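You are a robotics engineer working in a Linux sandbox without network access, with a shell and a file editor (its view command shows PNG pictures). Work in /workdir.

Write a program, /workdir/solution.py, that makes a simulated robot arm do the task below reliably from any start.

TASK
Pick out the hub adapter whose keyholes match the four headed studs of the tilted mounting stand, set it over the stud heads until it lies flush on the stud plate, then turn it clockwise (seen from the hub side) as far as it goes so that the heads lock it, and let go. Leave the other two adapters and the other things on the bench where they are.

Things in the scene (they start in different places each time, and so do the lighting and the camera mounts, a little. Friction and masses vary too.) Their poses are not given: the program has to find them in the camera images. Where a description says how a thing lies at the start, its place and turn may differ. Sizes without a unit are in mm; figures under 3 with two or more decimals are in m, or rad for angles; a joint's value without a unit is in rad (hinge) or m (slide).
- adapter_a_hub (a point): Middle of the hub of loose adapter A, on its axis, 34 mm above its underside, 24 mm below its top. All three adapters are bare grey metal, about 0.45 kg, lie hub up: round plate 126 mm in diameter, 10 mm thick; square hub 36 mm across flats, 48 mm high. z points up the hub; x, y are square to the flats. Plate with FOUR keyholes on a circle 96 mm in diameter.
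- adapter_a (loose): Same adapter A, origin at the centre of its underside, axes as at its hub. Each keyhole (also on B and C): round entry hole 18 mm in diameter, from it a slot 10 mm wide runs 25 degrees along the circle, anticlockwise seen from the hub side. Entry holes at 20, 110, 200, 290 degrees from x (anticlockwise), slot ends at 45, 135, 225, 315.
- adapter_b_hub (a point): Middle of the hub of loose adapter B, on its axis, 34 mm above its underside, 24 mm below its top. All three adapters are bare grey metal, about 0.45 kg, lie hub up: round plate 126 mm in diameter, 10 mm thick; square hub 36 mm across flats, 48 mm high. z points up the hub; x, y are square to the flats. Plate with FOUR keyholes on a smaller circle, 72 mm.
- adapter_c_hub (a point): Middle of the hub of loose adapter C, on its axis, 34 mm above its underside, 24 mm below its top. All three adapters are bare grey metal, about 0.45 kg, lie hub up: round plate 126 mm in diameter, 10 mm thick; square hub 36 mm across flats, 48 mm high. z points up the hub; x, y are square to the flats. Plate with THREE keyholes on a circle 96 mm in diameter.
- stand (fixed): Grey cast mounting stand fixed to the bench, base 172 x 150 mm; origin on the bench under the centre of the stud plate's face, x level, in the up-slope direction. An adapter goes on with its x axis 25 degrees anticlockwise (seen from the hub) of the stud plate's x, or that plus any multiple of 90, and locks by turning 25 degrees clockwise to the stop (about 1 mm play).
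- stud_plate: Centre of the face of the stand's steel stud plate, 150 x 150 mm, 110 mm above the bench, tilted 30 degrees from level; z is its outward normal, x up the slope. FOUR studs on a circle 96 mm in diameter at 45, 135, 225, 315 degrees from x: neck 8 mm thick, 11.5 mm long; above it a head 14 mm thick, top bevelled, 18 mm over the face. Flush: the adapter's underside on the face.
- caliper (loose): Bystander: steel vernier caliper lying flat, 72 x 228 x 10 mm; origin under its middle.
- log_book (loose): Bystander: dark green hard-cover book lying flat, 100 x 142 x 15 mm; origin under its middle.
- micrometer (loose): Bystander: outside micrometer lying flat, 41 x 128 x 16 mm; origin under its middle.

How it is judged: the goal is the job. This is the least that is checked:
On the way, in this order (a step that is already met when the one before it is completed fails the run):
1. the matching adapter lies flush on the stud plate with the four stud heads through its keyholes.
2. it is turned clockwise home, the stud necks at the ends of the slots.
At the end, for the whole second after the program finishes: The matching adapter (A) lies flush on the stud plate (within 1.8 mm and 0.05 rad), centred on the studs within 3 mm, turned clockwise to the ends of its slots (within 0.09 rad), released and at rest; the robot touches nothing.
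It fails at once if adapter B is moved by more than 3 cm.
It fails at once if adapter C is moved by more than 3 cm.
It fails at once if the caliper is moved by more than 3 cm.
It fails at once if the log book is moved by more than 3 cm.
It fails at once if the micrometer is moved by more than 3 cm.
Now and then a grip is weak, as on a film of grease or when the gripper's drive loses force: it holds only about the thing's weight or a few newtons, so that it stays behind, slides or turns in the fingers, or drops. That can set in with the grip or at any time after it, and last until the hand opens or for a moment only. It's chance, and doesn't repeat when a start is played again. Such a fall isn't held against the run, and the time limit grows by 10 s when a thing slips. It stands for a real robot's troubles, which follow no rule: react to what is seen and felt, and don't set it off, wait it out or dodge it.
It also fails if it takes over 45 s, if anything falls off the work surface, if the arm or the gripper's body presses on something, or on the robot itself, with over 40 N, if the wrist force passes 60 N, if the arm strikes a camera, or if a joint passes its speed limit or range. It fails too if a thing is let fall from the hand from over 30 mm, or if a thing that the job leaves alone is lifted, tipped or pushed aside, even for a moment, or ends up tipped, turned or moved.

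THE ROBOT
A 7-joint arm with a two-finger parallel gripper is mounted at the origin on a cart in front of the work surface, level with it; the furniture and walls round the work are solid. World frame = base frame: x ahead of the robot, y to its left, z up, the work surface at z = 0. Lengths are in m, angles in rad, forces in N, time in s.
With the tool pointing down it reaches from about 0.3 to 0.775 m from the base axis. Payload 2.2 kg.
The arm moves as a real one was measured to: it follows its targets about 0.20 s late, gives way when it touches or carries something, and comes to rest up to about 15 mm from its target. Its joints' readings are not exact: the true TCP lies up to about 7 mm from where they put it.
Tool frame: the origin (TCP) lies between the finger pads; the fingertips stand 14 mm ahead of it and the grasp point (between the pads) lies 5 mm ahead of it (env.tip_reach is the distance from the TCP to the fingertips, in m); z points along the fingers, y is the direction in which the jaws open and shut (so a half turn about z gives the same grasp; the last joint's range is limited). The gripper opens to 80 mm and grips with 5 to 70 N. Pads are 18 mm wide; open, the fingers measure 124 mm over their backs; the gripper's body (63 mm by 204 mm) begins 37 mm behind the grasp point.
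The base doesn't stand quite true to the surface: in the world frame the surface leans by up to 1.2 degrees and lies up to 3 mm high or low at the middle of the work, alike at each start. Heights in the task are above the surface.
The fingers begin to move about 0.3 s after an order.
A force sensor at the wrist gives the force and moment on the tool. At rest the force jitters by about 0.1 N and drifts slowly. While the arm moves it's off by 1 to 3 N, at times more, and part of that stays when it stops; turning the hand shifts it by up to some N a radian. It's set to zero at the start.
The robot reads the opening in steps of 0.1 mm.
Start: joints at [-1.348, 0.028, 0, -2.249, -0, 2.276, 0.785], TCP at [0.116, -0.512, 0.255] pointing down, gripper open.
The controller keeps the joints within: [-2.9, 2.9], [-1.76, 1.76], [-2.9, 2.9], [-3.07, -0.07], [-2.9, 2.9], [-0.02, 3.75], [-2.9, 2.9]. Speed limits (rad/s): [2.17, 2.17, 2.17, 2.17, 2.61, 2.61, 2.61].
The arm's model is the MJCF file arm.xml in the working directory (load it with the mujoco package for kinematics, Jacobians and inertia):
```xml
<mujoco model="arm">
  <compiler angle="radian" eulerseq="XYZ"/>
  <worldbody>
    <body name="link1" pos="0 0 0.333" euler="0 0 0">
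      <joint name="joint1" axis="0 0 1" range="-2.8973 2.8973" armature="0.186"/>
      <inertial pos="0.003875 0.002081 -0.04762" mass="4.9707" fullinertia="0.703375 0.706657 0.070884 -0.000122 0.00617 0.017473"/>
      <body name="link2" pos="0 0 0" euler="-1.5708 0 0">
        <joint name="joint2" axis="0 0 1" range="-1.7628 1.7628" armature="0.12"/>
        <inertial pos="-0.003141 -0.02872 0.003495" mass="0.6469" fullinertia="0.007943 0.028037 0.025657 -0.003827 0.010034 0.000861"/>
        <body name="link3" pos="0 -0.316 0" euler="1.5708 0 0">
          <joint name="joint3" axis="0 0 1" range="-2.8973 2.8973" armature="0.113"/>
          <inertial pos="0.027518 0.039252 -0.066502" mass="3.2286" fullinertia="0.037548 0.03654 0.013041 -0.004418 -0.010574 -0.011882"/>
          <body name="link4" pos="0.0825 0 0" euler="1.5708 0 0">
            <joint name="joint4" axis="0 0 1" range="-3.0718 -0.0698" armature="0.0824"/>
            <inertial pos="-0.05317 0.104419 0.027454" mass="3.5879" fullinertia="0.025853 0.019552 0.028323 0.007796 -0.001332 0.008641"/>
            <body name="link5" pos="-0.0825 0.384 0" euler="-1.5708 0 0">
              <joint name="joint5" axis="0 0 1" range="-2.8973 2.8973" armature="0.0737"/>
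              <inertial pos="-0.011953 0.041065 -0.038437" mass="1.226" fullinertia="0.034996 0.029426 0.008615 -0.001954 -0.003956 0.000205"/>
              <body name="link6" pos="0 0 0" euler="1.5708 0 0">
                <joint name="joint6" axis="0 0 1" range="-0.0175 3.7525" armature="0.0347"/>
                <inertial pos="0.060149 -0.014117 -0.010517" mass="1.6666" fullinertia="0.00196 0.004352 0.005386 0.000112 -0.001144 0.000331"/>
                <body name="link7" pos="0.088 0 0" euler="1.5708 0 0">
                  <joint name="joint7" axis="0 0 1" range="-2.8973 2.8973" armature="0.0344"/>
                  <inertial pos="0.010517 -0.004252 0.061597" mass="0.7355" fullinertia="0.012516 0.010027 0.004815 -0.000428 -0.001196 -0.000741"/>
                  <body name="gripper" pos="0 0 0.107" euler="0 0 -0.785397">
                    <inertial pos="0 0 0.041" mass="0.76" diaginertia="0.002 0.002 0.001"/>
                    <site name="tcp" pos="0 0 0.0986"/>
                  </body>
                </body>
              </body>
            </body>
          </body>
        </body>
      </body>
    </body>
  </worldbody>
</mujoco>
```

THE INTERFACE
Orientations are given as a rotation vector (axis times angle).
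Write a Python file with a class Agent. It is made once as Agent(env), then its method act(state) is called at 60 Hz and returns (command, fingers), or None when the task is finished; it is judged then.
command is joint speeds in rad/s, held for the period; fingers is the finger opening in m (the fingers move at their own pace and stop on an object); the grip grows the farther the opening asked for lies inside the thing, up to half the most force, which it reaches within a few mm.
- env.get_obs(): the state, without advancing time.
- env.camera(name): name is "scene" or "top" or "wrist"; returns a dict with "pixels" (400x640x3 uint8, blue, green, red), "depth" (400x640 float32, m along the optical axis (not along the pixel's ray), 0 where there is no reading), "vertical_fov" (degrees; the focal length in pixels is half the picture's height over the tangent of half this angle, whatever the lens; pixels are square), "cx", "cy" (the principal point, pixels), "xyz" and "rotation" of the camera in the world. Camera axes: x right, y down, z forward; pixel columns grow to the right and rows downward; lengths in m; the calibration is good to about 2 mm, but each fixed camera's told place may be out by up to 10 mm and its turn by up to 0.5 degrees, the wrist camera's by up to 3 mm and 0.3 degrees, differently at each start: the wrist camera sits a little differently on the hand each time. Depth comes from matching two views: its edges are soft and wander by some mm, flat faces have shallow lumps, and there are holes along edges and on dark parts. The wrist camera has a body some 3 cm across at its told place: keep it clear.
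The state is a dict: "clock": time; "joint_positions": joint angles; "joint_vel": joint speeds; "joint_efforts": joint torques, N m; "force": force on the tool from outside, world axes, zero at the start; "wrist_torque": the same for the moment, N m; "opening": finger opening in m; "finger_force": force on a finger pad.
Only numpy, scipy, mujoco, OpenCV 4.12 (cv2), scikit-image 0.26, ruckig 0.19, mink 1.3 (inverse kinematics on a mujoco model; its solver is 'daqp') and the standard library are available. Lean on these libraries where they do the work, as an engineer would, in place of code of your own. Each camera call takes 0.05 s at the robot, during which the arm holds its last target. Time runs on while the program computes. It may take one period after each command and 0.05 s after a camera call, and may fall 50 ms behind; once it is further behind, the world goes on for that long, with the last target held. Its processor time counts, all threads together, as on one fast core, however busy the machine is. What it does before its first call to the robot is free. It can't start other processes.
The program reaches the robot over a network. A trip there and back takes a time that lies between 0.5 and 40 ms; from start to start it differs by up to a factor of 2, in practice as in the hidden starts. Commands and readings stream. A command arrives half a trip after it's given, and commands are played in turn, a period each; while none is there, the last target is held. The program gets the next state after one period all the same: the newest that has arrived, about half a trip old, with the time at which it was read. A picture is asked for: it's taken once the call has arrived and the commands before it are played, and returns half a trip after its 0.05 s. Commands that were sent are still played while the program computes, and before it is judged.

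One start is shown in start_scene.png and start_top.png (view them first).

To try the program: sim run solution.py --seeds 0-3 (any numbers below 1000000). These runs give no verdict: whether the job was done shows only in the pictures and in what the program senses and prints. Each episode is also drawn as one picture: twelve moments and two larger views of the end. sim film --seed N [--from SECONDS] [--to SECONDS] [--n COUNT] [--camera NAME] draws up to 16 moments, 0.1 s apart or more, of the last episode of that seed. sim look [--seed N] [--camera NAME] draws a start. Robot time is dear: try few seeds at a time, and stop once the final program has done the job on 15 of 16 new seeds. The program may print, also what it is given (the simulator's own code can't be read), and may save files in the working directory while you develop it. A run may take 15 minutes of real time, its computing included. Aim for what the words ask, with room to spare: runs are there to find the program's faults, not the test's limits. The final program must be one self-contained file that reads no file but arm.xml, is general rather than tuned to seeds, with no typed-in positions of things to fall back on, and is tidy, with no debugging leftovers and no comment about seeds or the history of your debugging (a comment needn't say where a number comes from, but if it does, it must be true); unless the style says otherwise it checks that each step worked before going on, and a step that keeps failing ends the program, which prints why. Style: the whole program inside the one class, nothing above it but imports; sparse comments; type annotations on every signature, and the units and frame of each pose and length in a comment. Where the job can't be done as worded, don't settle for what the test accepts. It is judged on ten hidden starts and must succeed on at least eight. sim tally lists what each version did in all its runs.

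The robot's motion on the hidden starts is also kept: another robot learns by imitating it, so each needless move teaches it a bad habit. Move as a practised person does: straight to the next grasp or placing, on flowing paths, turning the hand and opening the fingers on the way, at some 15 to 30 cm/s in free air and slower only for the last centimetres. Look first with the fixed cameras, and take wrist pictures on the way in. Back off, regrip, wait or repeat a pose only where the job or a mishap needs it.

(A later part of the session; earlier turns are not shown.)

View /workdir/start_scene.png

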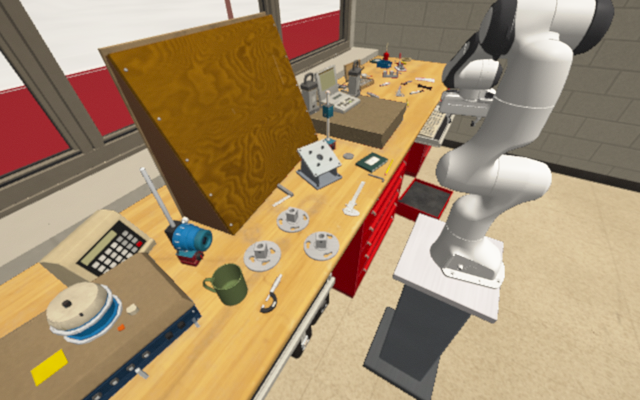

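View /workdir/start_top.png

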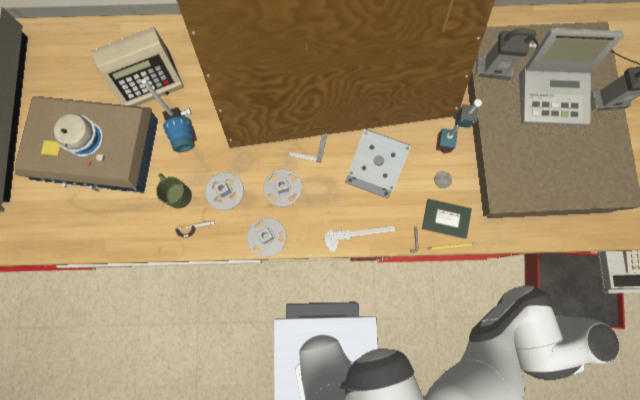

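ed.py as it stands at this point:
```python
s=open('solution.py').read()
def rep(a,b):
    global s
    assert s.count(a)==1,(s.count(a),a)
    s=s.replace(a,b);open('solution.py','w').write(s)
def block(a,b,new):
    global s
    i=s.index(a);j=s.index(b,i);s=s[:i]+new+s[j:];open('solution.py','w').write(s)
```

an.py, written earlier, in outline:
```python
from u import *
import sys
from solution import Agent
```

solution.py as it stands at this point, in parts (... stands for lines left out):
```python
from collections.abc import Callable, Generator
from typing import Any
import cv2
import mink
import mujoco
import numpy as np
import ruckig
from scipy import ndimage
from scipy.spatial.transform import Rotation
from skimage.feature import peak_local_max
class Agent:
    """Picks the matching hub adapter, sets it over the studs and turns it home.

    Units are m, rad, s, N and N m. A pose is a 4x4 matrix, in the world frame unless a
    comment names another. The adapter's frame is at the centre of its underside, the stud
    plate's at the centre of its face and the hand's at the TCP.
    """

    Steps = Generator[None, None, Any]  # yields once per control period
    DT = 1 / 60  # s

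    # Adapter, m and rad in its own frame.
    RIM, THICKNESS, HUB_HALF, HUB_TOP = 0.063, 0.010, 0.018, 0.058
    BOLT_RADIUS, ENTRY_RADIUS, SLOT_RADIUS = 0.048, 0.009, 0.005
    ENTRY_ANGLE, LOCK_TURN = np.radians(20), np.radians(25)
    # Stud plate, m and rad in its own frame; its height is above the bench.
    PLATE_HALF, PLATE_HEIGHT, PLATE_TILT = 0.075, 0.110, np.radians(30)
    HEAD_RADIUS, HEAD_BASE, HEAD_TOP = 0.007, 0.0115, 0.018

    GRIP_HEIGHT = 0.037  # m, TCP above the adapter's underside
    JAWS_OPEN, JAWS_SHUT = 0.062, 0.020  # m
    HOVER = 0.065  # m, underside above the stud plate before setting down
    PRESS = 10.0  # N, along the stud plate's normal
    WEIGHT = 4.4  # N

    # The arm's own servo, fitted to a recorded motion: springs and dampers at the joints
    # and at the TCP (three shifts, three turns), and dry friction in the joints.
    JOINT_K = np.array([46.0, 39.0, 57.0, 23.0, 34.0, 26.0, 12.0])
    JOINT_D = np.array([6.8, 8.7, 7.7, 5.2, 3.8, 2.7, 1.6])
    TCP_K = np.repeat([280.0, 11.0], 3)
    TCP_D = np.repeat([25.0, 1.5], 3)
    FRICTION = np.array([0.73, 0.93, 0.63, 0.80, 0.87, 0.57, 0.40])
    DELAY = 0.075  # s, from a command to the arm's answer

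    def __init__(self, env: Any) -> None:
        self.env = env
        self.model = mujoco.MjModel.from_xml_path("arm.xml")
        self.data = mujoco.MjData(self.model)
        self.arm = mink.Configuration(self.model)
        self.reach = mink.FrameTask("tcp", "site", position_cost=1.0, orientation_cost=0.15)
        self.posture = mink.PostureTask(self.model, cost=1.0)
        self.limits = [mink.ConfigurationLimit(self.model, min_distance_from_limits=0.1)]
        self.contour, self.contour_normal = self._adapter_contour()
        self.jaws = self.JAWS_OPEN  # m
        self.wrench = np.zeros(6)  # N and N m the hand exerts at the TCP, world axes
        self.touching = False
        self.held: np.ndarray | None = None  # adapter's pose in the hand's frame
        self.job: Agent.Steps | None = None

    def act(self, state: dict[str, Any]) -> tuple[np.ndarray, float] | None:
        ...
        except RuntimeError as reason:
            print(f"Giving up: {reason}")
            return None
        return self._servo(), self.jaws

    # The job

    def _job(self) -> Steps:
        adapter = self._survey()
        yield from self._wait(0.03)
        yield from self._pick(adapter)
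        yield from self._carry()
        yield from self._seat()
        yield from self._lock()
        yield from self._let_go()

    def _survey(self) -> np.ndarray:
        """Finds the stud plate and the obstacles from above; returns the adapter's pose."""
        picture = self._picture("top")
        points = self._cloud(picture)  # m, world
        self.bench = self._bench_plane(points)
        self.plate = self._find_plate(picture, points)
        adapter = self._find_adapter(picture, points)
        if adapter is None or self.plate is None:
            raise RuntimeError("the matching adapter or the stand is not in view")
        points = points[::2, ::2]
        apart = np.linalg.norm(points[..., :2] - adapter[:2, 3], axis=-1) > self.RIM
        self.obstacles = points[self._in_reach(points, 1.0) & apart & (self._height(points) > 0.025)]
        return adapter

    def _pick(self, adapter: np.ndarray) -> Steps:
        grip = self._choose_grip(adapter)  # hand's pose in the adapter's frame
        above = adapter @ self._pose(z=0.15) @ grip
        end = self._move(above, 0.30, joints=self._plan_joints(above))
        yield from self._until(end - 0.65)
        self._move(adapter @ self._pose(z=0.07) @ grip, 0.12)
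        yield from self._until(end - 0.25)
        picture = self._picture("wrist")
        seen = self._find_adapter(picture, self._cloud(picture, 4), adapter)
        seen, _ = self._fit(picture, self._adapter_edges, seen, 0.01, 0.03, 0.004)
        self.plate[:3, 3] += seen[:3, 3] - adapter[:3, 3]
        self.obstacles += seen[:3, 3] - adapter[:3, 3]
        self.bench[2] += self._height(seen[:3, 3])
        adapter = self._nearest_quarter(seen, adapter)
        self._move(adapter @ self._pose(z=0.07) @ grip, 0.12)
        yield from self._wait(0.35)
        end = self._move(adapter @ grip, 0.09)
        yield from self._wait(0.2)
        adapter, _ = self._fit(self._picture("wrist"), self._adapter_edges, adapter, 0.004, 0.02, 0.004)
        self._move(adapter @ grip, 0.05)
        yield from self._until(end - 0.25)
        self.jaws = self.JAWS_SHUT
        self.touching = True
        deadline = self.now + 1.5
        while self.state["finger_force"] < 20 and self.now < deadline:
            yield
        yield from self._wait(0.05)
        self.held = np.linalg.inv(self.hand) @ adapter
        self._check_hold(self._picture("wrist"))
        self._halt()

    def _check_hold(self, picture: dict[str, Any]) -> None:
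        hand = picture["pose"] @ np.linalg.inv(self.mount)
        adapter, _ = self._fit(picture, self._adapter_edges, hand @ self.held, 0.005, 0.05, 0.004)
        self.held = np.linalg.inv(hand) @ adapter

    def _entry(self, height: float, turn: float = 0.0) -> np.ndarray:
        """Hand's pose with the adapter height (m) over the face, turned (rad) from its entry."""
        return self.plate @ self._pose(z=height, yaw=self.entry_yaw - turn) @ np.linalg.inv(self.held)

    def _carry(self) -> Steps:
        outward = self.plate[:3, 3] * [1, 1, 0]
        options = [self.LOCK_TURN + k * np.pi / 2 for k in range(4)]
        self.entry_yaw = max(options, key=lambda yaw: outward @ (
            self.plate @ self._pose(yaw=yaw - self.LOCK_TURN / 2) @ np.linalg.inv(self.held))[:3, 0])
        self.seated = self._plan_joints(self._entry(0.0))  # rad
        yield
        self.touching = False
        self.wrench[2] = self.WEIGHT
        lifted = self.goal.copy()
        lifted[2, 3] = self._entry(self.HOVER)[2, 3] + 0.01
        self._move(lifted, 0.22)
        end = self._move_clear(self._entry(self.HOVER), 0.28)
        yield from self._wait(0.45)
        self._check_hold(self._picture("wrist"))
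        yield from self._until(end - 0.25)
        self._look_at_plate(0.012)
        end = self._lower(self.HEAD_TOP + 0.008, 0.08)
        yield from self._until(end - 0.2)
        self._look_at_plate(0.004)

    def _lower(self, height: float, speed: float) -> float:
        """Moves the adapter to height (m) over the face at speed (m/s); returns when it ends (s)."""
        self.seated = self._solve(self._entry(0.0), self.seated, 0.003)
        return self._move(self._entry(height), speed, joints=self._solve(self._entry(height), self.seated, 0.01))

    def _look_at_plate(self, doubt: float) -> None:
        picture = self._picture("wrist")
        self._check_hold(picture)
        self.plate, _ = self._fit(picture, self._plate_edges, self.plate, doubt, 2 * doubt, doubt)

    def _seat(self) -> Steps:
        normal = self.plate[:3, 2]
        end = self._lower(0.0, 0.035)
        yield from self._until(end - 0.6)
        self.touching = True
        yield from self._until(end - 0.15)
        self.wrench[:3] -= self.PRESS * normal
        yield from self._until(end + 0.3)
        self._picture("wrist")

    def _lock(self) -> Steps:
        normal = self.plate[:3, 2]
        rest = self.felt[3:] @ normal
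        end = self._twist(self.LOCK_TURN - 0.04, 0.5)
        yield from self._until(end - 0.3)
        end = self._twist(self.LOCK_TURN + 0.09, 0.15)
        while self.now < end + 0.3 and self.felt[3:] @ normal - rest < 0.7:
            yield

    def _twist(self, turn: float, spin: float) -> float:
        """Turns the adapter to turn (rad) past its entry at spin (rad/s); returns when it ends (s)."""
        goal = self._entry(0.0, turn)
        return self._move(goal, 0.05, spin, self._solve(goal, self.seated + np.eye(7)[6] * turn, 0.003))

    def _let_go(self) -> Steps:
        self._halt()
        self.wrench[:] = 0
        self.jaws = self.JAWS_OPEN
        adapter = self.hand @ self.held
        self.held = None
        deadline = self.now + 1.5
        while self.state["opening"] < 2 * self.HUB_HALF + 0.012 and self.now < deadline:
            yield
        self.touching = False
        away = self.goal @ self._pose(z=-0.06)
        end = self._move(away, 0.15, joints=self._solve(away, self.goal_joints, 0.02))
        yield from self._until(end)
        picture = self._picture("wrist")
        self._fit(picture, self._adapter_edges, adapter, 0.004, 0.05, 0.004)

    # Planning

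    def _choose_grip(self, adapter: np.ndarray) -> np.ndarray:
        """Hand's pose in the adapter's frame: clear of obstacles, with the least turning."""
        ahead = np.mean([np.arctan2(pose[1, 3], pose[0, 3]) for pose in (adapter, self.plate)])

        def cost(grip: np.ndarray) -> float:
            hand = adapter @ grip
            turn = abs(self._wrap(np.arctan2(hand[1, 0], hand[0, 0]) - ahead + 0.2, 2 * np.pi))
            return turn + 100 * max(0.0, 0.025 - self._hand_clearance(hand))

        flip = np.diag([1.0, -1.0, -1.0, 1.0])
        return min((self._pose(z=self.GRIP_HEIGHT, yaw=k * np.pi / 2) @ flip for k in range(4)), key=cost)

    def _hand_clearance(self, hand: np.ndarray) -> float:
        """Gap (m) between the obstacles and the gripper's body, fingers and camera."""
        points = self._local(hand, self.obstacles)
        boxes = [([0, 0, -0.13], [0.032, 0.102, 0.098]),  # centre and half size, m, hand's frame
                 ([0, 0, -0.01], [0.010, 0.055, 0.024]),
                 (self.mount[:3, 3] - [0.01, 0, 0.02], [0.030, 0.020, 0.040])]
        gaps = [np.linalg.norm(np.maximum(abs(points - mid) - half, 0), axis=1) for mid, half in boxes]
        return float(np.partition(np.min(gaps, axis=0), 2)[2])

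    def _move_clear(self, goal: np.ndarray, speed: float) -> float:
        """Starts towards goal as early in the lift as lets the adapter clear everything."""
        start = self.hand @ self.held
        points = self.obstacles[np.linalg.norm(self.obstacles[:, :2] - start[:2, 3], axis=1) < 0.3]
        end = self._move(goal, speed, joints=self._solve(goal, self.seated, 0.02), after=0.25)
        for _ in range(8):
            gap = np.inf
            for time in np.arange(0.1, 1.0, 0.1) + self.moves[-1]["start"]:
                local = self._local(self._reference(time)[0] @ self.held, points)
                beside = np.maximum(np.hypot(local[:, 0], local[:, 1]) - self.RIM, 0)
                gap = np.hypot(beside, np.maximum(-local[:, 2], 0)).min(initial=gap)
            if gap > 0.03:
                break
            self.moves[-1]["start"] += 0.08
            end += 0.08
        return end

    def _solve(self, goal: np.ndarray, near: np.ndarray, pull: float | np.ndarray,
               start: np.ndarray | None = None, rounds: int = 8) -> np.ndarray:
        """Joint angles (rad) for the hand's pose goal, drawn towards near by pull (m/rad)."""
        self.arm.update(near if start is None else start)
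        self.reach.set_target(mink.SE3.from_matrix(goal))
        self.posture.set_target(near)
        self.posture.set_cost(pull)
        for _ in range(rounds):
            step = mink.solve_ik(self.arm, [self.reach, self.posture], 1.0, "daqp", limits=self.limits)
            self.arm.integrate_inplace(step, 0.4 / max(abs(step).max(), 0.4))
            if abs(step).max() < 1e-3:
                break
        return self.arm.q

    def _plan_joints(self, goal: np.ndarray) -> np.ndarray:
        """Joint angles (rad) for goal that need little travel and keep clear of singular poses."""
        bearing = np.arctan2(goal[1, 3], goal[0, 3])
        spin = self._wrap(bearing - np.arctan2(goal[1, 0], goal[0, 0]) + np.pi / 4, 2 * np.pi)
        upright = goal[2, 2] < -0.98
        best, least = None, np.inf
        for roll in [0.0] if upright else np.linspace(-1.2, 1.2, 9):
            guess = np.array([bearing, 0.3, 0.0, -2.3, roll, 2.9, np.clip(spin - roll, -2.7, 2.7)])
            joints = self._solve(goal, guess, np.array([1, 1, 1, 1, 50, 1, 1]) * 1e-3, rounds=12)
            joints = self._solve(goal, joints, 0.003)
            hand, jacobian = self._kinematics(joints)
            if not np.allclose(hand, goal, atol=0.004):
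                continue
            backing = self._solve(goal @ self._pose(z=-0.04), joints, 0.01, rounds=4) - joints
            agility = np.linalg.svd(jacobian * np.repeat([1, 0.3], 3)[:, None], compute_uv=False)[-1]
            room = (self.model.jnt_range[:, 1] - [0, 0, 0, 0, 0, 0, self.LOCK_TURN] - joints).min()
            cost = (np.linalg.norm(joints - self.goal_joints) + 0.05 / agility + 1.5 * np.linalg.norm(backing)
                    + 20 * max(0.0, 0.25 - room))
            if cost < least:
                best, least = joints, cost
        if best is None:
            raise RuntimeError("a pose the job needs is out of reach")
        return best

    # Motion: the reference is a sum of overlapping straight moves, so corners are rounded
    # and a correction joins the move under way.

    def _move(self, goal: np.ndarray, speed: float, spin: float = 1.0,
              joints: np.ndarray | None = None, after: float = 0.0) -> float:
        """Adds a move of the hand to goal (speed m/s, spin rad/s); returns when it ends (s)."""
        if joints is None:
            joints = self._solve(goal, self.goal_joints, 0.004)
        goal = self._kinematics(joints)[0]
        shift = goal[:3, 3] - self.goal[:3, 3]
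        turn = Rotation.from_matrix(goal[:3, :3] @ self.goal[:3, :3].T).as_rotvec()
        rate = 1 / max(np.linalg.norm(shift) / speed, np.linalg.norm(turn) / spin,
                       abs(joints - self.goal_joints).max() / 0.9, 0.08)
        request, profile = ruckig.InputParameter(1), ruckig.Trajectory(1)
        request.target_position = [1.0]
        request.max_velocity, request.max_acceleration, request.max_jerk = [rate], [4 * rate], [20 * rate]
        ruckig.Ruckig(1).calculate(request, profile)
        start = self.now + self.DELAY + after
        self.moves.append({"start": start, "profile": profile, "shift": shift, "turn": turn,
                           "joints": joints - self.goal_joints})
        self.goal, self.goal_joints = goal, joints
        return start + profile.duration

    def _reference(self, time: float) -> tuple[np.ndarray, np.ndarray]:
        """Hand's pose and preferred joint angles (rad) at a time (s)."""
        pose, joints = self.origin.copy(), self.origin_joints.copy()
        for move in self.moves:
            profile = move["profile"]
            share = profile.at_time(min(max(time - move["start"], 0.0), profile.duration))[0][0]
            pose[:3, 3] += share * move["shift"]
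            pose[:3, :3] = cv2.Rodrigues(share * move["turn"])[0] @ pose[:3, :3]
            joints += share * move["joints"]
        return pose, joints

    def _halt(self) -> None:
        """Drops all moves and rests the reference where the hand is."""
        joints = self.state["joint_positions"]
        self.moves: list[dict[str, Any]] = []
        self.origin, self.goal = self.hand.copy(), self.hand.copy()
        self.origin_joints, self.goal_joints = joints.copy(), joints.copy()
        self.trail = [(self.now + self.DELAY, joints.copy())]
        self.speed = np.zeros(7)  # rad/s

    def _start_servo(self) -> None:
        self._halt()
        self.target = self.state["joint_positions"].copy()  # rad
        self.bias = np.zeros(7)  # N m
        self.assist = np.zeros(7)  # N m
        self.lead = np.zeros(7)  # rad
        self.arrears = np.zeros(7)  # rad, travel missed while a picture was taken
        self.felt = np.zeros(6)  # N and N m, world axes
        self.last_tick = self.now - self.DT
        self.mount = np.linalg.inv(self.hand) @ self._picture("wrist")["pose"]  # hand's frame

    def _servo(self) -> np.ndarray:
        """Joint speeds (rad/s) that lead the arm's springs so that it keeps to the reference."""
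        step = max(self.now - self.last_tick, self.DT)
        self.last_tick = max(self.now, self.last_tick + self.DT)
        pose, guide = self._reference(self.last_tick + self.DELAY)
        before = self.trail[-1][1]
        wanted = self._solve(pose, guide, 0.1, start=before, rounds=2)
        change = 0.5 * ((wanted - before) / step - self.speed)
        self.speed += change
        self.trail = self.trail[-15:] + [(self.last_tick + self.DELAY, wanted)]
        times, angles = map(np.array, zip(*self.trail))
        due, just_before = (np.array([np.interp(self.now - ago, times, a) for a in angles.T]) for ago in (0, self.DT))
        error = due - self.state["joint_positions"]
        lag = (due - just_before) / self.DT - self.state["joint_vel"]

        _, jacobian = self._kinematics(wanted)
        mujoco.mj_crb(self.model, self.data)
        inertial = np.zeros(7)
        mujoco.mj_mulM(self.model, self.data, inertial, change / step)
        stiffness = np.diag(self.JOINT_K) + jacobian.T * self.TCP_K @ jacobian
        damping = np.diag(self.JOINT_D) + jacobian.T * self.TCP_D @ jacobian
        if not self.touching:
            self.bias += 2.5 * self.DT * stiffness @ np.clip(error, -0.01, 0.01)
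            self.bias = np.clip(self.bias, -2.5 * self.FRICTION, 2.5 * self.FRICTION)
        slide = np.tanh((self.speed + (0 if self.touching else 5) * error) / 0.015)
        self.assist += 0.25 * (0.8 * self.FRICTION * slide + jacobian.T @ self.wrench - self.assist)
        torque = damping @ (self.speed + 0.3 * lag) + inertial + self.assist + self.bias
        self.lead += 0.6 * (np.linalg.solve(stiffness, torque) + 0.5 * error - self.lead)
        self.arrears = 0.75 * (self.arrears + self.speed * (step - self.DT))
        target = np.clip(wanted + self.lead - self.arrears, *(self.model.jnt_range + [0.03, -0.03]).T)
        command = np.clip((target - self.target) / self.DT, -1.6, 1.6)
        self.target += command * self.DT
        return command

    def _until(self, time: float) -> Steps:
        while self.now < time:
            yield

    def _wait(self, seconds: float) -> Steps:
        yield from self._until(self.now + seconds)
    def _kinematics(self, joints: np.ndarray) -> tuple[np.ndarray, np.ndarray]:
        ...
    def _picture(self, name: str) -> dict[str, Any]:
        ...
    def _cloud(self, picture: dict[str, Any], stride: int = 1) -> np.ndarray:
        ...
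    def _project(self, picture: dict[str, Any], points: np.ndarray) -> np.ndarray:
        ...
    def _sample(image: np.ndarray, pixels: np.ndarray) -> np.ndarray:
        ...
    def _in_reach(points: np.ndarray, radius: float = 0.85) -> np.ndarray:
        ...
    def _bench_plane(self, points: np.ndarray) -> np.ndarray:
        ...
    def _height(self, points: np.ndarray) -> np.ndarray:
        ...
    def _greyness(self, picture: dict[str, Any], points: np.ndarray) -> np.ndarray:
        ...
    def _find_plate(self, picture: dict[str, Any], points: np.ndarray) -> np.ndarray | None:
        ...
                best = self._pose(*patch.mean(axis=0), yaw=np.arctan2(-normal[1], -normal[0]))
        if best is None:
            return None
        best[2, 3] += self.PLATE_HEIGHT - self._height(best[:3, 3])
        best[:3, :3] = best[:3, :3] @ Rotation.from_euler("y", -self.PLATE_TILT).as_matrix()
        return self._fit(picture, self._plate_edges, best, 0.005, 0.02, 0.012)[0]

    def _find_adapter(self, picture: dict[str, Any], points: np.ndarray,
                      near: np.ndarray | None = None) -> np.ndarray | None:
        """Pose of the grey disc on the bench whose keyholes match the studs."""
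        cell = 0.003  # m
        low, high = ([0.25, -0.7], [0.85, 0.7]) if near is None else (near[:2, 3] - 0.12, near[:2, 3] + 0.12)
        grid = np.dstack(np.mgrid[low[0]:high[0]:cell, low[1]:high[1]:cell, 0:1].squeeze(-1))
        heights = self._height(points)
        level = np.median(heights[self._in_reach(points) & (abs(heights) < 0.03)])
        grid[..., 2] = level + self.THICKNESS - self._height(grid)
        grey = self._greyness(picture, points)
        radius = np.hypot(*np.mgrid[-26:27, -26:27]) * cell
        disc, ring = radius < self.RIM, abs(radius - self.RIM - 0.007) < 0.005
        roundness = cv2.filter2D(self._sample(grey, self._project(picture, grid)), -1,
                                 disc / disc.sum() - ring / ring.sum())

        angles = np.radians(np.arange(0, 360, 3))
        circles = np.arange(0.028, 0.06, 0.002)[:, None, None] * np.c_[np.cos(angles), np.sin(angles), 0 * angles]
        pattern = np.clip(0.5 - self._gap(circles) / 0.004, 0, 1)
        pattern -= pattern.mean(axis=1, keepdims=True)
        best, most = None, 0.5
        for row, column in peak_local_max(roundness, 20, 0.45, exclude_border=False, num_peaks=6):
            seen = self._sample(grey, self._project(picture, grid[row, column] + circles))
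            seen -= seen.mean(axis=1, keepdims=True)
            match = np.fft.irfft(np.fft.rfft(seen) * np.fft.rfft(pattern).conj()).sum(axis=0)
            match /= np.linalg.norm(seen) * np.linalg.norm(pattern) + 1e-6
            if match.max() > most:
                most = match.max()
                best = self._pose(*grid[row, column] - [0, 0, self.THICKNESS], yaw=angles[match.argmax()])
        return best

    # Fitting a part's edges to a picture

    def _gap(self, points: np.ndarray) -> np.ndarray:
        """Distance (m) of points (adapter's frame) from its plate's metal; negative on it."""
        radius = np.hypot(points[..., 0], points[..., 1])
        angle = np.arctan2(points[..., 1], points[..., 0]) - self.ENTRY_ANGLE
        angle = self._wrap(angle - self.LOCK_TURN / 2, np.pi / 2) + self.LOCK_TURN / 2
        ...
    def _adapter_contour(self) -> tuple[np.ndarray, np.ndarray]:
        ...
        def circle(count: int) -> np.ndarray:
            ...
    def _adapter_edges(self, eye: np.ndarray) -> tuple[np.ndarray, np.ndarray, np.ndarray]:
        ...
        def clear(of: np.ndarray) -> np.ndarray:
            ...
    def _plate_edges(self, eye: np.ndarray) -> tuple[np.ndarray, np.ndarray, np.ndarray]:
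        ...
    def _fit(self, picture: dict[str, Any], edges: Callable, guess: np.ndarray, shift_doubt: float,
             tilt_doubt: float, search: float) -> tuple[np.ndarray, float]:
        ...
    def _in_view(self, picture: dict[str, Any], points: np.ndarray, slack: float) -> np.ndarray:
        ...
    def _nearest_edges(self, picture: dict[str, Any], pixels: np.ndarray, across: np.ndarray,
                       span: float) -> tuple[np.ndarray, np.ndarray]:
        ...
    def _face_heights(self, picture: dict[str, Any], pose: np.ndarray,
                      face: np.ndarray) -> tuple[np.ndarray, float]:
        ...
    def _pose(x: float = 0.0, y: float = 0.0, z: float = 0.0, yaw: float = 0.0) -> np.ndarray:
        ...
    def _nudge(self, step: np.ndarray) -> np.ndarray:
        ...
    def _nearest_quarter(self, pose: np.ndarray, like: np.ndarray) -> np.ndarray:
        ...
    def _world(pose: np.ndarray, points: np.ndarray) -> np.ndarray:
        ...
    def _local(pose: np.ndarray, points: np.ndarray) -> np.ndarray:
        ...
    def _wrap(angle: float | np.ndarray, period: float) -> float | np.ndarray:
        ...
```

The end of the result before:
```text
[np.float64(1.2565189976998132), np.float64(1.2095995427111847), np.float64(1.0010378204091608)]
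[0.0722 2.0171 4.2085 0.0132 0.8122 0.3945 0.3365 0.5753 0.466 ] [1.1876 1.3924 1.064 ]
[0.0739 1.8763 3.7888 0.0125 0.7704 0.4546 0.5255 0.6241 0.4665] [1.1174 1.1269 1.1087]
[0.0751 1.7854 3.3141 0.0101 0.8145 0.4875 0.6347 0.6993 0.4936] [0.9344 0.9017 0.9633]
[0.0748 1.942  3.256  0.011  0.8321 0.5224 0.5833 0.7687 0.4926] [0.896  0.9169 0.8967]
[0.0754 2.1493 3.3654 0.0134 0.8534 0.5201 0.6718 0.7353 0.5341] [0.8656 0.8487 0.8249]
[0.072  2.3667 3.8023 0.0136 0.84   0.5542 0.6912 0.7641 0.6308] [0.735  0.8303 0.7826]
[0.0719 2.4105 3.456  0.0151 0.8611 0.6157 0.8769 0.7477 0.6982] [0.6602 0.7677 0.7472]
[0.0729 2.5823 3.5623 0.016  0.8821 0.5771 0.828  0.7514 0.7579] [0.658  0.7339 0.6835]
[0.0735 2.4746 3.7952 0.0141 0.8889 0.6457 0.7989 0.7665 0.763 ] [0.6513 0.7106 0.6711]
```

```bash
cd /workdir; python - <<'E'
from ed import *
for a,b in (('DELAY = 0.075','DELAY = 0.073'),('+= 2.5 * self.DT','+= 2.4 * self.DT'),('else 5)','else 3.5)'),('0.8 * self.FRICTION','0.85 * self.FRICTION'),('+ 0.5 * error','+ 0.55 * error'),('+ 0.3 * lag','+ 0.7 * lag'),('+= 0.6 * (','+= 0.75 * ('),('change = 0.5','change = 0.7'),('0.062, 0.020','0.060, 0.020')): rep(a,b)
rep('''    Steps = Generator''','''    class Mishap(Exception):
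        """A step went wrong in a way that a fresh grip may mend."""

    Steps = Generator''')
block('    def _job(','    def _survey','''    def _job(self) -> Steps:
        adapter = self._survey()
        yield
        for _ in range(5):
            try:
                adapter = yield from self._pick(adapter)
                if not self._on_studs(adapter):
                    yield from self._carry(adapter)
                    yield from self._seat()
                yield from self._lock()
            except self.Mishap as mishap:
                print(f"{self.now:.1f} s: {mishap}")
                yield from self._set_down()
            adapter = yield from self._let_go()
            if self._locked(adapter):
                print(f"{self.now:.1f} s: the adapter is seen flush and turned home")
                return
        raise RuntimeError("the adapter is still not locked after five grips")

''')
rep('''        return adapter

    def _pick''','''        self.spot = adapter  # where it lay, and may be put back
        return adapter

    def _pick''')
block('    def _pick','    # Planning','''    def _pick(self, adapter: np.ndarray) -> Steps:
        """Grips the hub; returns the adapter's pose."""
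        grip = max(self._grips(), key=lambda g: (adapter @ g)[:3, 0] @ self.goal[:3, 0])
        offset = self._local(adapter @ grip, self.goal[:3, 3])  # m
        if np.hypot(*offset[:2]) > 0.012:
            grip = self._choose_grip(adapter)
            adapter = yield from self._reach_over(adapter, grip)
        picture = self._picture("wrist")
        adapter, found = self._fit(picture, self._adapter_edges, adapter, 0.004, 0.02, 0.004)
        if found < self.FOUND:
            raise self.Mishap("the adapter is not where it was seen")
        height = max(self._local(adapter @ grip, self.goal[:3, 3])[2] * -1, 0.0)  # m
        self._move(adapter @ self._pose(z=height) @ grip, 0.05)
        end = self._move(adapter @ grip, 0.10)
        yield from self._until(end - 0.4)
        self.jaws = self.JAWS_SHUT
        yield from self._until(end)
        self.touching = True
        yield from self._until(end + 0.8, lambda: self.state["finger_force"] > 20)
        self._halt()
        self.held = np.linalg.inv(self.hand) @ adapter
        self._check_hold(self._picture("wrist"))
        if abs(self.state["opening"] - 2 * self.HUB_HALF) > 0.002:
            raise self.Mishap("the fingers did not close on the hub's flats")
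        self.gripped = self.held
        return self.hand @ self.held

    def _reach_over(self, adapter: np.ndarray, grip: np.ndarray) -> Steps:
        """Flows in to just over the hub, looking on the way; returns the adapter's pose."""
        far = np.linalg.norm(adapter[:2, 3] - self.goal[:2, 3]) > 0.08
        above = adapter @ self._pose(z=0.15 if far else 0.08) @ grip
        end = self._move(above, 0.30, joints=self._plan_joints(above))
        yield from self._until(end - 0.5)
        end = self._move(adapter @ self._pose(z=0.05) @ grip, 0.14)
        if self.rough:
            yield from self._wait(0.25)
            picture = self._picture("wrist")
            seen = self._find_on_bench(picture, self._cloud(picture, 4), adapter)
            if seen is None:
                raise self.Mishap("the wrist camera does not see the adapter")
            seen, _ = self._fit(picture, self._adapter_edges, self._nearest_quarter(seen, adapter), 0.01, 0.03, 0.004)
            # The top camera's error is much the same for all that it saw.
            self.plate[:3, 3] += seen[:3, 3] - adapter[:3, 3]
            self.obstacles += seen[:3, 3] - adapter[:3, 3]
            self.bench[2] += self._height(seen[:3, 3])
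            self.spot, self.rough, adapter = seen, False, seen
            end = max(end, self._move(adapter @ self._pose(z=0.05) @ grip, 0.08))
        yield from self._until(end - 0.45)
        return adapter

    def _carry(self, adapter: np.ndarray) -> Steps:
        """Lifts the adapter and brings it over the studs, tilting it on the way."""
        outward = self.plate[:3, 3] * [1, 1, 0]
        self.entry_yaw = max(self.LOCK_TURN + np.arange(4) * np.pi / 2, key=lambda yaw: outward @ (
            self.plate @ self._pose(yaw=yaw - self.LOCK_TURN / 2) @ np.linalg.inv(self.held))[:3, 0])
        self.seated = self._plan_joints(self._entry(0.0))
        self.touching = False
        self.wrench[2] = self.WEIGHT
        hover = self._entry(self.HOVER)
        rise = max(hover[2, 3] + 0.01 - self.goal[2, 3], 0.04)  # m
        lifted = adapter @ self._pose(z=0.03) @ np.linalg.inv(self.held)
        lifted[2, 3] = self.goal[2, 3] + rise
        self._move(lifted, 0.20)
        end = self._move_clear(hover, 0.25)
        yield from self._wait(0.38)
        if self._check_hold(self._picture("wrist")) > 0.003:
            raise self.Mishap("the adapter slides in the fingers")
        yield from self._until(end - 0.35)
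        self._look_at_plate(0.012)
        end = self._lower(self.HEAD_TOP + 0.010, 0.08)
        yield from self._until(end - 0.3)

    def _seat(self) -> Steps:
        """Sets the adapter over the stud heads and presses it flush."""
        for _ in range(3):
            self._look_at_plate(0.004)
            self._lower(self.HEAD_TOP + 0.010, 0.04)
            end = self._lower(0.0, 0.035)
            yield from self._until(end - 0.3)
            self.touching = True
            self.wrench[:3] = [0, 0, self.WEIGHT] - self.PRESS * self.plate[:3, 2]
            yield from self._until(end)
            for _ in range(3):
                self._look_at_plate(0.003)
                if self._flush(self.hand @ self.held):
                    return
                yield from self._until(self._lower(-0.002, 0.03))
            print(f"{self.now:.1f} s: the adapter does not lie flush")
            self.wrench[:3] = [0, 0, self.WEIGHT]
            end = self._lower(self.HEAD_TOP + 0.010, 0.06)
            yield from self._wait(0.4)
            self.touching = False
            yield from self._until(end)
        raise RuntimeError("the adapter will not go over the studs")

    def _lock(self) -> Steps:
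        """Turns the adapter clockwise until the stop is felt."""
        slope, _, normal = self.plate[:3, :3].T
        self.entry_yaw = self._yaw(self.hand @ self.held) - self._turn_left(self.hand @ self.held) + self.LOCK_TURN
        self.seated = self.goal_joints - np.eye(7)[6] * (self.entry_yaw - self._yaw(self.goal @ self.held))
        rest = self.felt[3:] @ normal  # N m

        def stopped() -> bool:
            return self.felt[3:] @ normal - rest > self.STOP_TORQUE

        for press in (self.PRESS, 2 * self.PRESS):
            self.wrench[:3] = [0, 0, self.WEIGHT] - press * normal
            end = self._twist(self.LOCK_TURN - 0.06, 0.5)
            yield from self._until(end - 0.4, stopped)
            # Lean it down the slope into its play, or it would slide and swing back when let go.
            self.wrench[:3] = -0.3 * press * normal - 4.0 * slope
            end = self._twist(self.LOCK_TURN + 0.09, 0.15)
            yield from self._until(end + 0.2, stopped)
            self._halt()
            left = self._turn_left(self.hand @ self.held)
            if left < 0.05:
                return
            print(f"{self.now:.1f} s: the turn jams {left:.2f} rad short")
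            yield from self._until(self._twist(max(self.LOCK_TURN - left - 0.08, 0.0), 0.4))
        raise self.Mishap("the adapter will not turn home")

    def _set_down(self) -> Steps:
        """Stops, and if the adapter is still in the hand, rests it on the studs or the bench."""
        yield from self._until(self._brake())
        try:
            if self.held is None:
                return
            self._check_hold(self._picture("wrist"))
            adapter = self.hand @ self.held
            if self._on_studs(adapter):
                return
            down = self._nearest_quarter(self.spot, adapter) @ np.linalg.inv(self.held)
            if np.linalg.norm(adapter[:2, 3] - self.spot[:2, 3]) > 0.02:
                above = self._pose(z=max(self._height(adapter[:3, 3]), 0.0)) @ down
                if self._height(adapter[:3, 3]) > self.PLATE_HEIGHT:
                    above[2, 3] = down[2, 3] + self.PLATE_HEIGHT + self.HOVER
                    yield from self._until(self._move(self.goal @ self._pose(z=-0.03), 0.15) - 0.3)
                yield from self._until(self._move(above, 0.25, joints=self._plan_joints(above)) - 0.3)
            end = self._move(down, 0.12)
            yield from self._until(end - 0.3)
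            self.touching = True
            yield from self._until(end)
        except self.Mishap as mishap:
            print(f"{self.now:.1f} s: {mishap}")
            yield from self._until(self._brake())

    def _let_go(self) -> Steps:
        """Opens the hand and finds the adapter again; returns its pose."""
        expected = self.spot if self.held is None else self.hand @ self.held
        withdraw = self._on_studs(expected) and self._turn_left(expected) < 0.05
        self._halt()
        self.held, self.jaws = None, self.JAWS_OPEN
        self.wrench[:] = 0
        yield from self._until(self.now + 1.5, lambda: self.state["opening"] > 2 * self.HUB_HALF + 0.010)
        self.touching = False
        if withdraw:
            away = self.goal @ self._pose(z=-0.06)
            yield from self._until(self._move(away, 0.15, joints=self._solve(away, self.goal_joints, 0.015)))
        adapter = self._find_anywhere(self._picture("wrist"), expected)
        if adapter is None:
            adapter = yield from self._search()
        return adapter

    def _search(self) -> Steps:
        """Rises for a wider view; returns the adapter's pose."""
        yield from self._until(self._move(self.goal @ self._pose(z=-0.05), 0.2) - 0.35)
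        x, y = self.goal[:2, 3]
        view = self._pose(x, y, 0.30, np.arctan2(y, x)) @ self.FLIP
        yield from self._until(self._move(view, 0.25, joints=self._plan_joints(view)))
        adapter = self._find_anywhere(self._picture("wrist"), self.spot)
        for name in ("top", "scene"):
            if adapter is None:
                picture = self._picture(name)
                adapter, self.rough = self._find_on_bench(picture, self._cloud(picture)), True
        if adapter is None:
            raise RuntimeError("the adapter is not seen lying hub up anywhere")
        return adapter

    def _check_hold(self, picture: dict[str, Any]) -> float:
        """Measures the adapter's pose in the hand; returns how far (m) it has moved there."""
        hand = picture["pose"] @ np.linalg.inv(self.mount)
        adapter, found = self._fit(picture, self._adapter_edges, hand @ self.held, 0.005, 0.05, 0.004)
        if found < self.FOUND:
            # Between the pads it can only slide along the fingers and swing about the jaws' axis.
            face = self._adapter_edges(self._local(hand @ self.held, picture["xyz"]))[2]
            guesses = [hand @ self._nudge(np.array([0, 0, 0, 0, swing, 0])) @ self._pose(z=slide) @ self.held
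                       for swing in np.arange(-0.56, 0.6, 0.07) for slide in np.arange(-0.015, 0.035, 0.003)]
            guess = max(guesses, key=lambda g: np.sum(abs(self._face_heights(picture, g, face)[0]) < 0.0025))
            adapter, found = self._fit(picture, self._adapter_edges, guess, 0.008, 0.08, 0.008)
        if found < self.FOUND:
            self.held = None
            raise self.Mishap("the adapter is not in the hand")
        before, self.held = self.held, np.linalg.inv(hand) @ adapter
        return float(np.linalg.norm(self.held[:3, 3] - before[:3, 3]))

    def _look_at_plate(self, doubt: float) -> None:
        """Measures adapter and stud plate in one picture; doubt (m) is the plate's likely error."""
        picture = self._picture("wrist")
        self._check_hold(picture)
        if self.held[2, 3] > self.GRIP_HEIGHT + 0.020 or self.held[2, 2] > -np.cos(0.3):
            raise self.Mishap("the adapter has slipped too far in the fingers")
        for search in (doubt, 0.02):
            plate, found = self._fit(picture, self._plate_edges, self.plate, search, 2 * doubt, search)
            if found > self.FOUND:
                self.plate = plate
                return
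        raise self.Mishap("the stud plate is not where it was seen")

    def _entry(self, height: float, turn: float = 0.0) -> np.ndarray:
        """Hand's pose with the adapter height (m) over the face, turned (rad) from its entry."""
        return self.plate @ self._pose(z=height, yaw=self.entry_yaw - turn) @ np.linalg.inv(self.held)

    def _lower(self, height: float, speed: float) -> float:
        """Moves the adapter to height (m) over the face at speed (m/s); returns when it ends (s)."""
        self.seated = self._solve(self._entry(0.0), self.seated, 0.003)
        return self._move(self._entry(height), speed, joints=self._solve(self._entry(height), self.seated, 0.008))

    def _twist(self, turn: float, spin: float) -> float:
        """Turns the adapter to turn (rad) past its entry at spin (rad/s); returns when it ends (s)."""
        goal = self._entry(0.0, turn)
        return self._move(goal, 0.05, spin, self._solve(goal, self.seated + np.eye(7)[6] * turn, 0.005))

    def _yaw(self, adapter: np.ndarray) -> float:
        """Anticlockwise angle (rad) from the stud plate's x axis to the adapter's."""
        x, y, _ = adapter[:3, 0] @ self.plate[:3, :3]
        return np.arctan2(y, x)

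    def _turn_left(self, adapter: np.ndarray) -> float:
        """Clockwise turn (rad) that would bring the adapter home."""
        return self._wrap(self._yaw(adapter), np.pi / 2)

    def _on_studs(self, adapter: np.ndarray) -> bool:
        """Whether the stud heads are through the keyholes."""
        x, y, z = self._local(self.plate, adapter[:3, 3])  # m
        return np.hypot(x, y) < 0.007 and abs(z) < 0.007 and adapter[:3, 2] @ self.plate[:3, 2] > np.cos(0.1)

    def _flush(self, adapter: np.ndarray) -> bool:
        """Whether the adapter lies low enough at every stud to pass under its head."""
        rise = self._local(self.plate, adapter[:3, 3])[2]  # m
        tilt = np.linalg.norm(np.cross(adapter[:3, 2], self.plate[:3, 2]))  # rad
        return self._on_studs(adapter) and rise + tilt * self.BOLT_RADIUS < self.HEAD_BASE - self.THICKNESS

    def _locked(self, adapter: np.ndarray) -> bool:
        return self._on_studs(adapter) and abs(self._turn_left(adapter)) < 0.065

''')
rep('''        flip = np.diag([1.0, -1.0, -1.0, 1.0])
        return min((self._pose(z=self.GRIP_HEIGHT, yaw=k * np.pi / 2) @ flip for k in range(4)), key=cost)
''','''        grip = min(self._grips(), key=cost)
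        if self._hand_clearance(adapter @ grip) < 0.002:
            raise RuntimeError("there is no room for the hand at the adapter")
        return grip
''')
rep('''    def _choose_grip''','''    def _grips(self) -> list[np.ndarray]:
        """Hand's poses, in the adapter's frame, that put the pads on the hub's flats."""
        return [self._pose(z=self.GRIP_HEIGHT, yaw=k * np.pi / 2) @ self.FLIP for k in range(4)]

    def _choose_grip''')
rep('''    WEIGHT = 4.4  # N
''','''    WEIGHT = 4.4  # N
    STOP_TORQUE = 0.6  # N m, about the stud plate's normal
    FOUND = 0.55  # least share of a part's edges that a picture must bear out
    FLIP = np.diag([1.0, -1.0, -1.0, 1.0])  # from z up to the fingers pointing down
''')
rep('''        self.touching = False
        self.held:''','''        self.touching = False
        self.rough = True  # the adapter's pose is from a fixed camera only
        self.held:''')
rep("        self.gripped = self.held\n","")
rep("adapter = self._find_adapter(picture, points)","adapter = self._find_on_bench(picture, points)")
rep("after=0.25)","after=0.3)")
block('    def _until','    def _wait','''    def _until(self, time: float, done: Callable[[], bool] = lambda: False) -> Steps:
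        """Lets the arm move until time (s) or done, minding the grip."""
        while self.now < time and not done():
            if self.held is not None and self.state["opening"] < 2 * self.HUB_HALF - 0.006:
                self.held = None
                raise self.Mishap("the adapter has left the fingers")
            yield

''')
rep('''    def _halt(self)''','''    def _brake(self) -> float:
        """Replaces all moves by a smooth stop; returns when it ends (s)."""
        start = self.now + self.DELAY
        (pose, joints), (later, later_joints) = self._reference(start), self._reference(start + self.DT)
        request, profile = ruckig.InputParameter(1), ruckig.Trajectory(1)
        request.control_interface = ruckig.ControlInterface.Velocity
        request.current_velocity, request.max_acceleration, request.max_jerk = [1 / self.DT], [400.0], [6000.0]
        ruckig.Ruckig(1).calculate(request, profile)
        self.origin, self.origin_joints = pose, joints
        self.moves = [{"start": start, "profile": profile, "shift": later[:3, 3] - pose[:3, 3],
                       "turn": Rotation.from_matrix(later[:3, :3] @ pose[:3, :3].T).as_rotvec(),
                       "joints": later_joints - joints}]
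        self.goal, self.goal_joints = self._reference(start + profile.duration)
        return start + profile.duration

    def _halt(self)''')
block('    def _find_adapter','    # Fitting a part','''    def _find_on_bench(self, picture: dict[str, Any], points: np.ndarray,
                       near: np.ndarray | None = None) -> np.ndarray | None:
        """Pose of the matching adapter, told from the wood by its colour."""
        heights = self._height(points)
        level = np.median(heights[self._in_reach(points) & (abs(heights) < 0.03)])
        centre = np.array([0.55, 0.0, 0.0]) if near is None else near[:3, 3]  # m; of the arm's reach if not known
        plane = self._pose(*centre) @ self._nudge(np.array(
            [0, 0, level + self.THICKNESS - self._height(centre), self.bench[1], -self.bench[0], 0]))
        extent = (0.3, 0.7) if near is None else (0.12, 0.12)
        return self._match_keyholes(picture, self._greyness(picture, points), plane, extent)

    def _find_anywhere(self, picture: dict[str, Any], expected: np.ndarray) -> np.ndarray | None:
        """Pose of the matching adapter, level or tilted, from the flat faces in a wrist picture."""
        plate, found = self._fit(picture, self._plate_edges, self.plate, 0.004, 0.01, 0.006)
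        if found > 0.75:
            self.plate = plate
        points = self._cloud(picture)
        grey = self._greyness(picture, points) > 0.5
        guesses = [expected]
        for plane in self._flat_faces(points[::6, ::6], grey[::6, ::6]):
            on_plane = grey & (abs((points - plane[:3, 3]) @ plane[:3, 2]) < 0.004)
            guesses.append(self._match_keyholes(picture, on_plane.astype(np.float32), plane, (0.3, 0.3)))
        fits = [self._fit(picture, self._adapter_edges, g, 0.005, 0.05, 0.005) for g in guesses if g is not None]
        adapter, found = max(fits, key=lambda fit: fit[1])
        return adapter if found > self.FOUND else None

    def _flat_faces(self, points: np.ndarray, mask: np.ndarray) -> list[np.ndarray]:
        """Frames (z normal) of the largest upward faces among the masked points (m, world)."""
        normals = np.cross(np.gradient(points, axis=0), np.gradient(points, axis=1))
        normals /= np.linalg.norm(normals, axis=2, keepdims=True)
        mask = mask & (normals[..., 2] > 0.6) & (abs(self._height(points) - 0.085) < 0.085)
        points, normals, faces = points[mask], normals[mask], []
        while len(points) > 40 and len(faces) < 5:
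            seeds = np.linspace(0, len(points) - 1, 60).astype(int)
            rays = points - points[seeds, None]
            close = ((abs(np.einsum("spi,si->sp", rays, normals[seeds])) < 0.003)
                     & (np.linalg.norm(rays, axis=2) < 2 * self.RIM))
            patch = points[close[close.sum(axis=1).argmax()]]
            if len(patch) < 30:
                break
            normal = np.linalg.eigh(np.cov(patch.T))[1][:, 0]
            face = self._pose(*patch.mean(axis=0))
            face[:3, :3] = Rotation.align_vectors(normal * np.sign(normal[2]), [0, 0, 1])[0].as_matrix()
            faces.append(face)
            local = self._local(face, points)
            rest = (abs(local[:, 2]) > 0.004) | (np.linalg.norm(local, axis=1) > 2 * self.RIM)
            points, normals = points[rest], normals[rest]
        return faces

    def _match_keyholes(self, picture: dict[str, Any], metal: np.ndarray, plane: np.ndarray,
                        extent: tuple[float, float]) -> np.ndarray | None:
        """Pose of the disc in the image metal whose keyholes match the studs.

        Its top face is sought in the frame plane, within extent (m) along x and y.
        """
        cell = 0.003  # m
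        grid = np.dstack(np.mgrid[-extent[0]:extent[0]:cell, -extent[1]:extent[1]:cell, 0:1].squeeze(-1))

        def seen_at(points: np.ndarray) -> np.ndarray:
            return self._sample(metal, self._project(picture, self._world(plane, points)))

        radius = np.hypot(*np.mgrid[-26:27, -26:27]) * cell
        disc, ring = radius < self.RIM, abs(radius - self.RIM - 0.007) < 0.005
        roundness = cv2.filter2D(seen_at(grid), -1, disc / disc.sum() - ring / ring.sum())
        angles = np.radians(np.arange(0, 360, 3))
        circles = np.arange(0.028, 0.06, 0.002)[:, None, None] * np.c_[np.cos(angles), np.sin(angles), 0 * angles]
        pattern = np.clip(0.5 - self._gap(circles) / 0.004, 0, 1)
        pattern -= pattern.mean(axis=1, keepdims=True)
        best, most = None, 0.35
        for row, column in peak_local_max(roundness, 20, 0.3, exclude_border=False, num_peaks=8):
            seen = seen_at(grid[row, column] + circles)
            seen -= seen.mean(axis=1, keepdims=True)
            match = np.fft.irfft(np.fft.rfft(seen) * np.fft.rfft(pattern).conj()).sum(axis=0)
            match /= np.linalg.norm(seen) * np.linalg.norm(pattern) + 1e-6
            if match.max() > most:
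                most = match.max()
                best = plane @ self._pose(*grid[row, column, :2], -self.THICKNESS, angles[match.argmax()])
        return best

''')
E
cat > t5.py <<'E'
from an import *
import time
for n in sys.argv[1:]:
  d=ld('r'+n);a.env=PicEnv();a.env.c=d['F'][0]['p'];a._survey();seen=set()
  for f in d['F'][1:]:
    if f['e']!='_adapter_edges' or f['t'] in seen: continue
    seen.add(f['t'])
    p=pic(a,f['p']);a.plate=f['plate'].copy();t=time.time();T=a._find_anywhere(p,np.eye(4));t=time.time()-t
    w=[round(a._fit(p,a._adapter_edges,f['T']@X,.005,.05,.004)[1],2) for X in(a._pose(yaw=.25),a._pose(yaw=.7),a._pose(z=.012),a._pose(z=-.025),a._pose(.015))]
    print(round(f['t'],2),round(f['sc'],2),None if T is None else six(inv(f['T'])@a._nearest_quarter(T,f['T'])),round(t,2),w)
E
OMP_NUM_THREADS=1 python t5.py 1
```

```text
2.89 1.0 [ 0.01  0.    0.02 -0.   -0.04  0.01] 0.1 [0.61, 0.39, 1.0, 0.0, 0.2]
3.48 1.0 [-0.   -0.    0.01 -0.   -0.01  0.02] 0.11 [0.51, 0.34, 0.52, 0.0, 0.18]
4.99 0.93 None 0.09 [0.49, 0.35, 0.51, 0.0, 0.18]
5.51 0.92 None 0.12 [0.51, 0.34, 0.51, 0.55, 0.16]
6.67 0.85 None 0.09 [0.41, 0.34, 0.41, 0.31, 0.19]
7.4 0.83 [ 0.    0.01 -0.    0.    0.    0.01] 0.1 [0.46, 0.34, 0.43, 0.33, 0.18]
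12.25 0.7 [ 0.   -0.01  0.01  0.05  0.01  0.  ] 0.11 [0.33, 0.3, 0.43, 0.0, 0.16]
```

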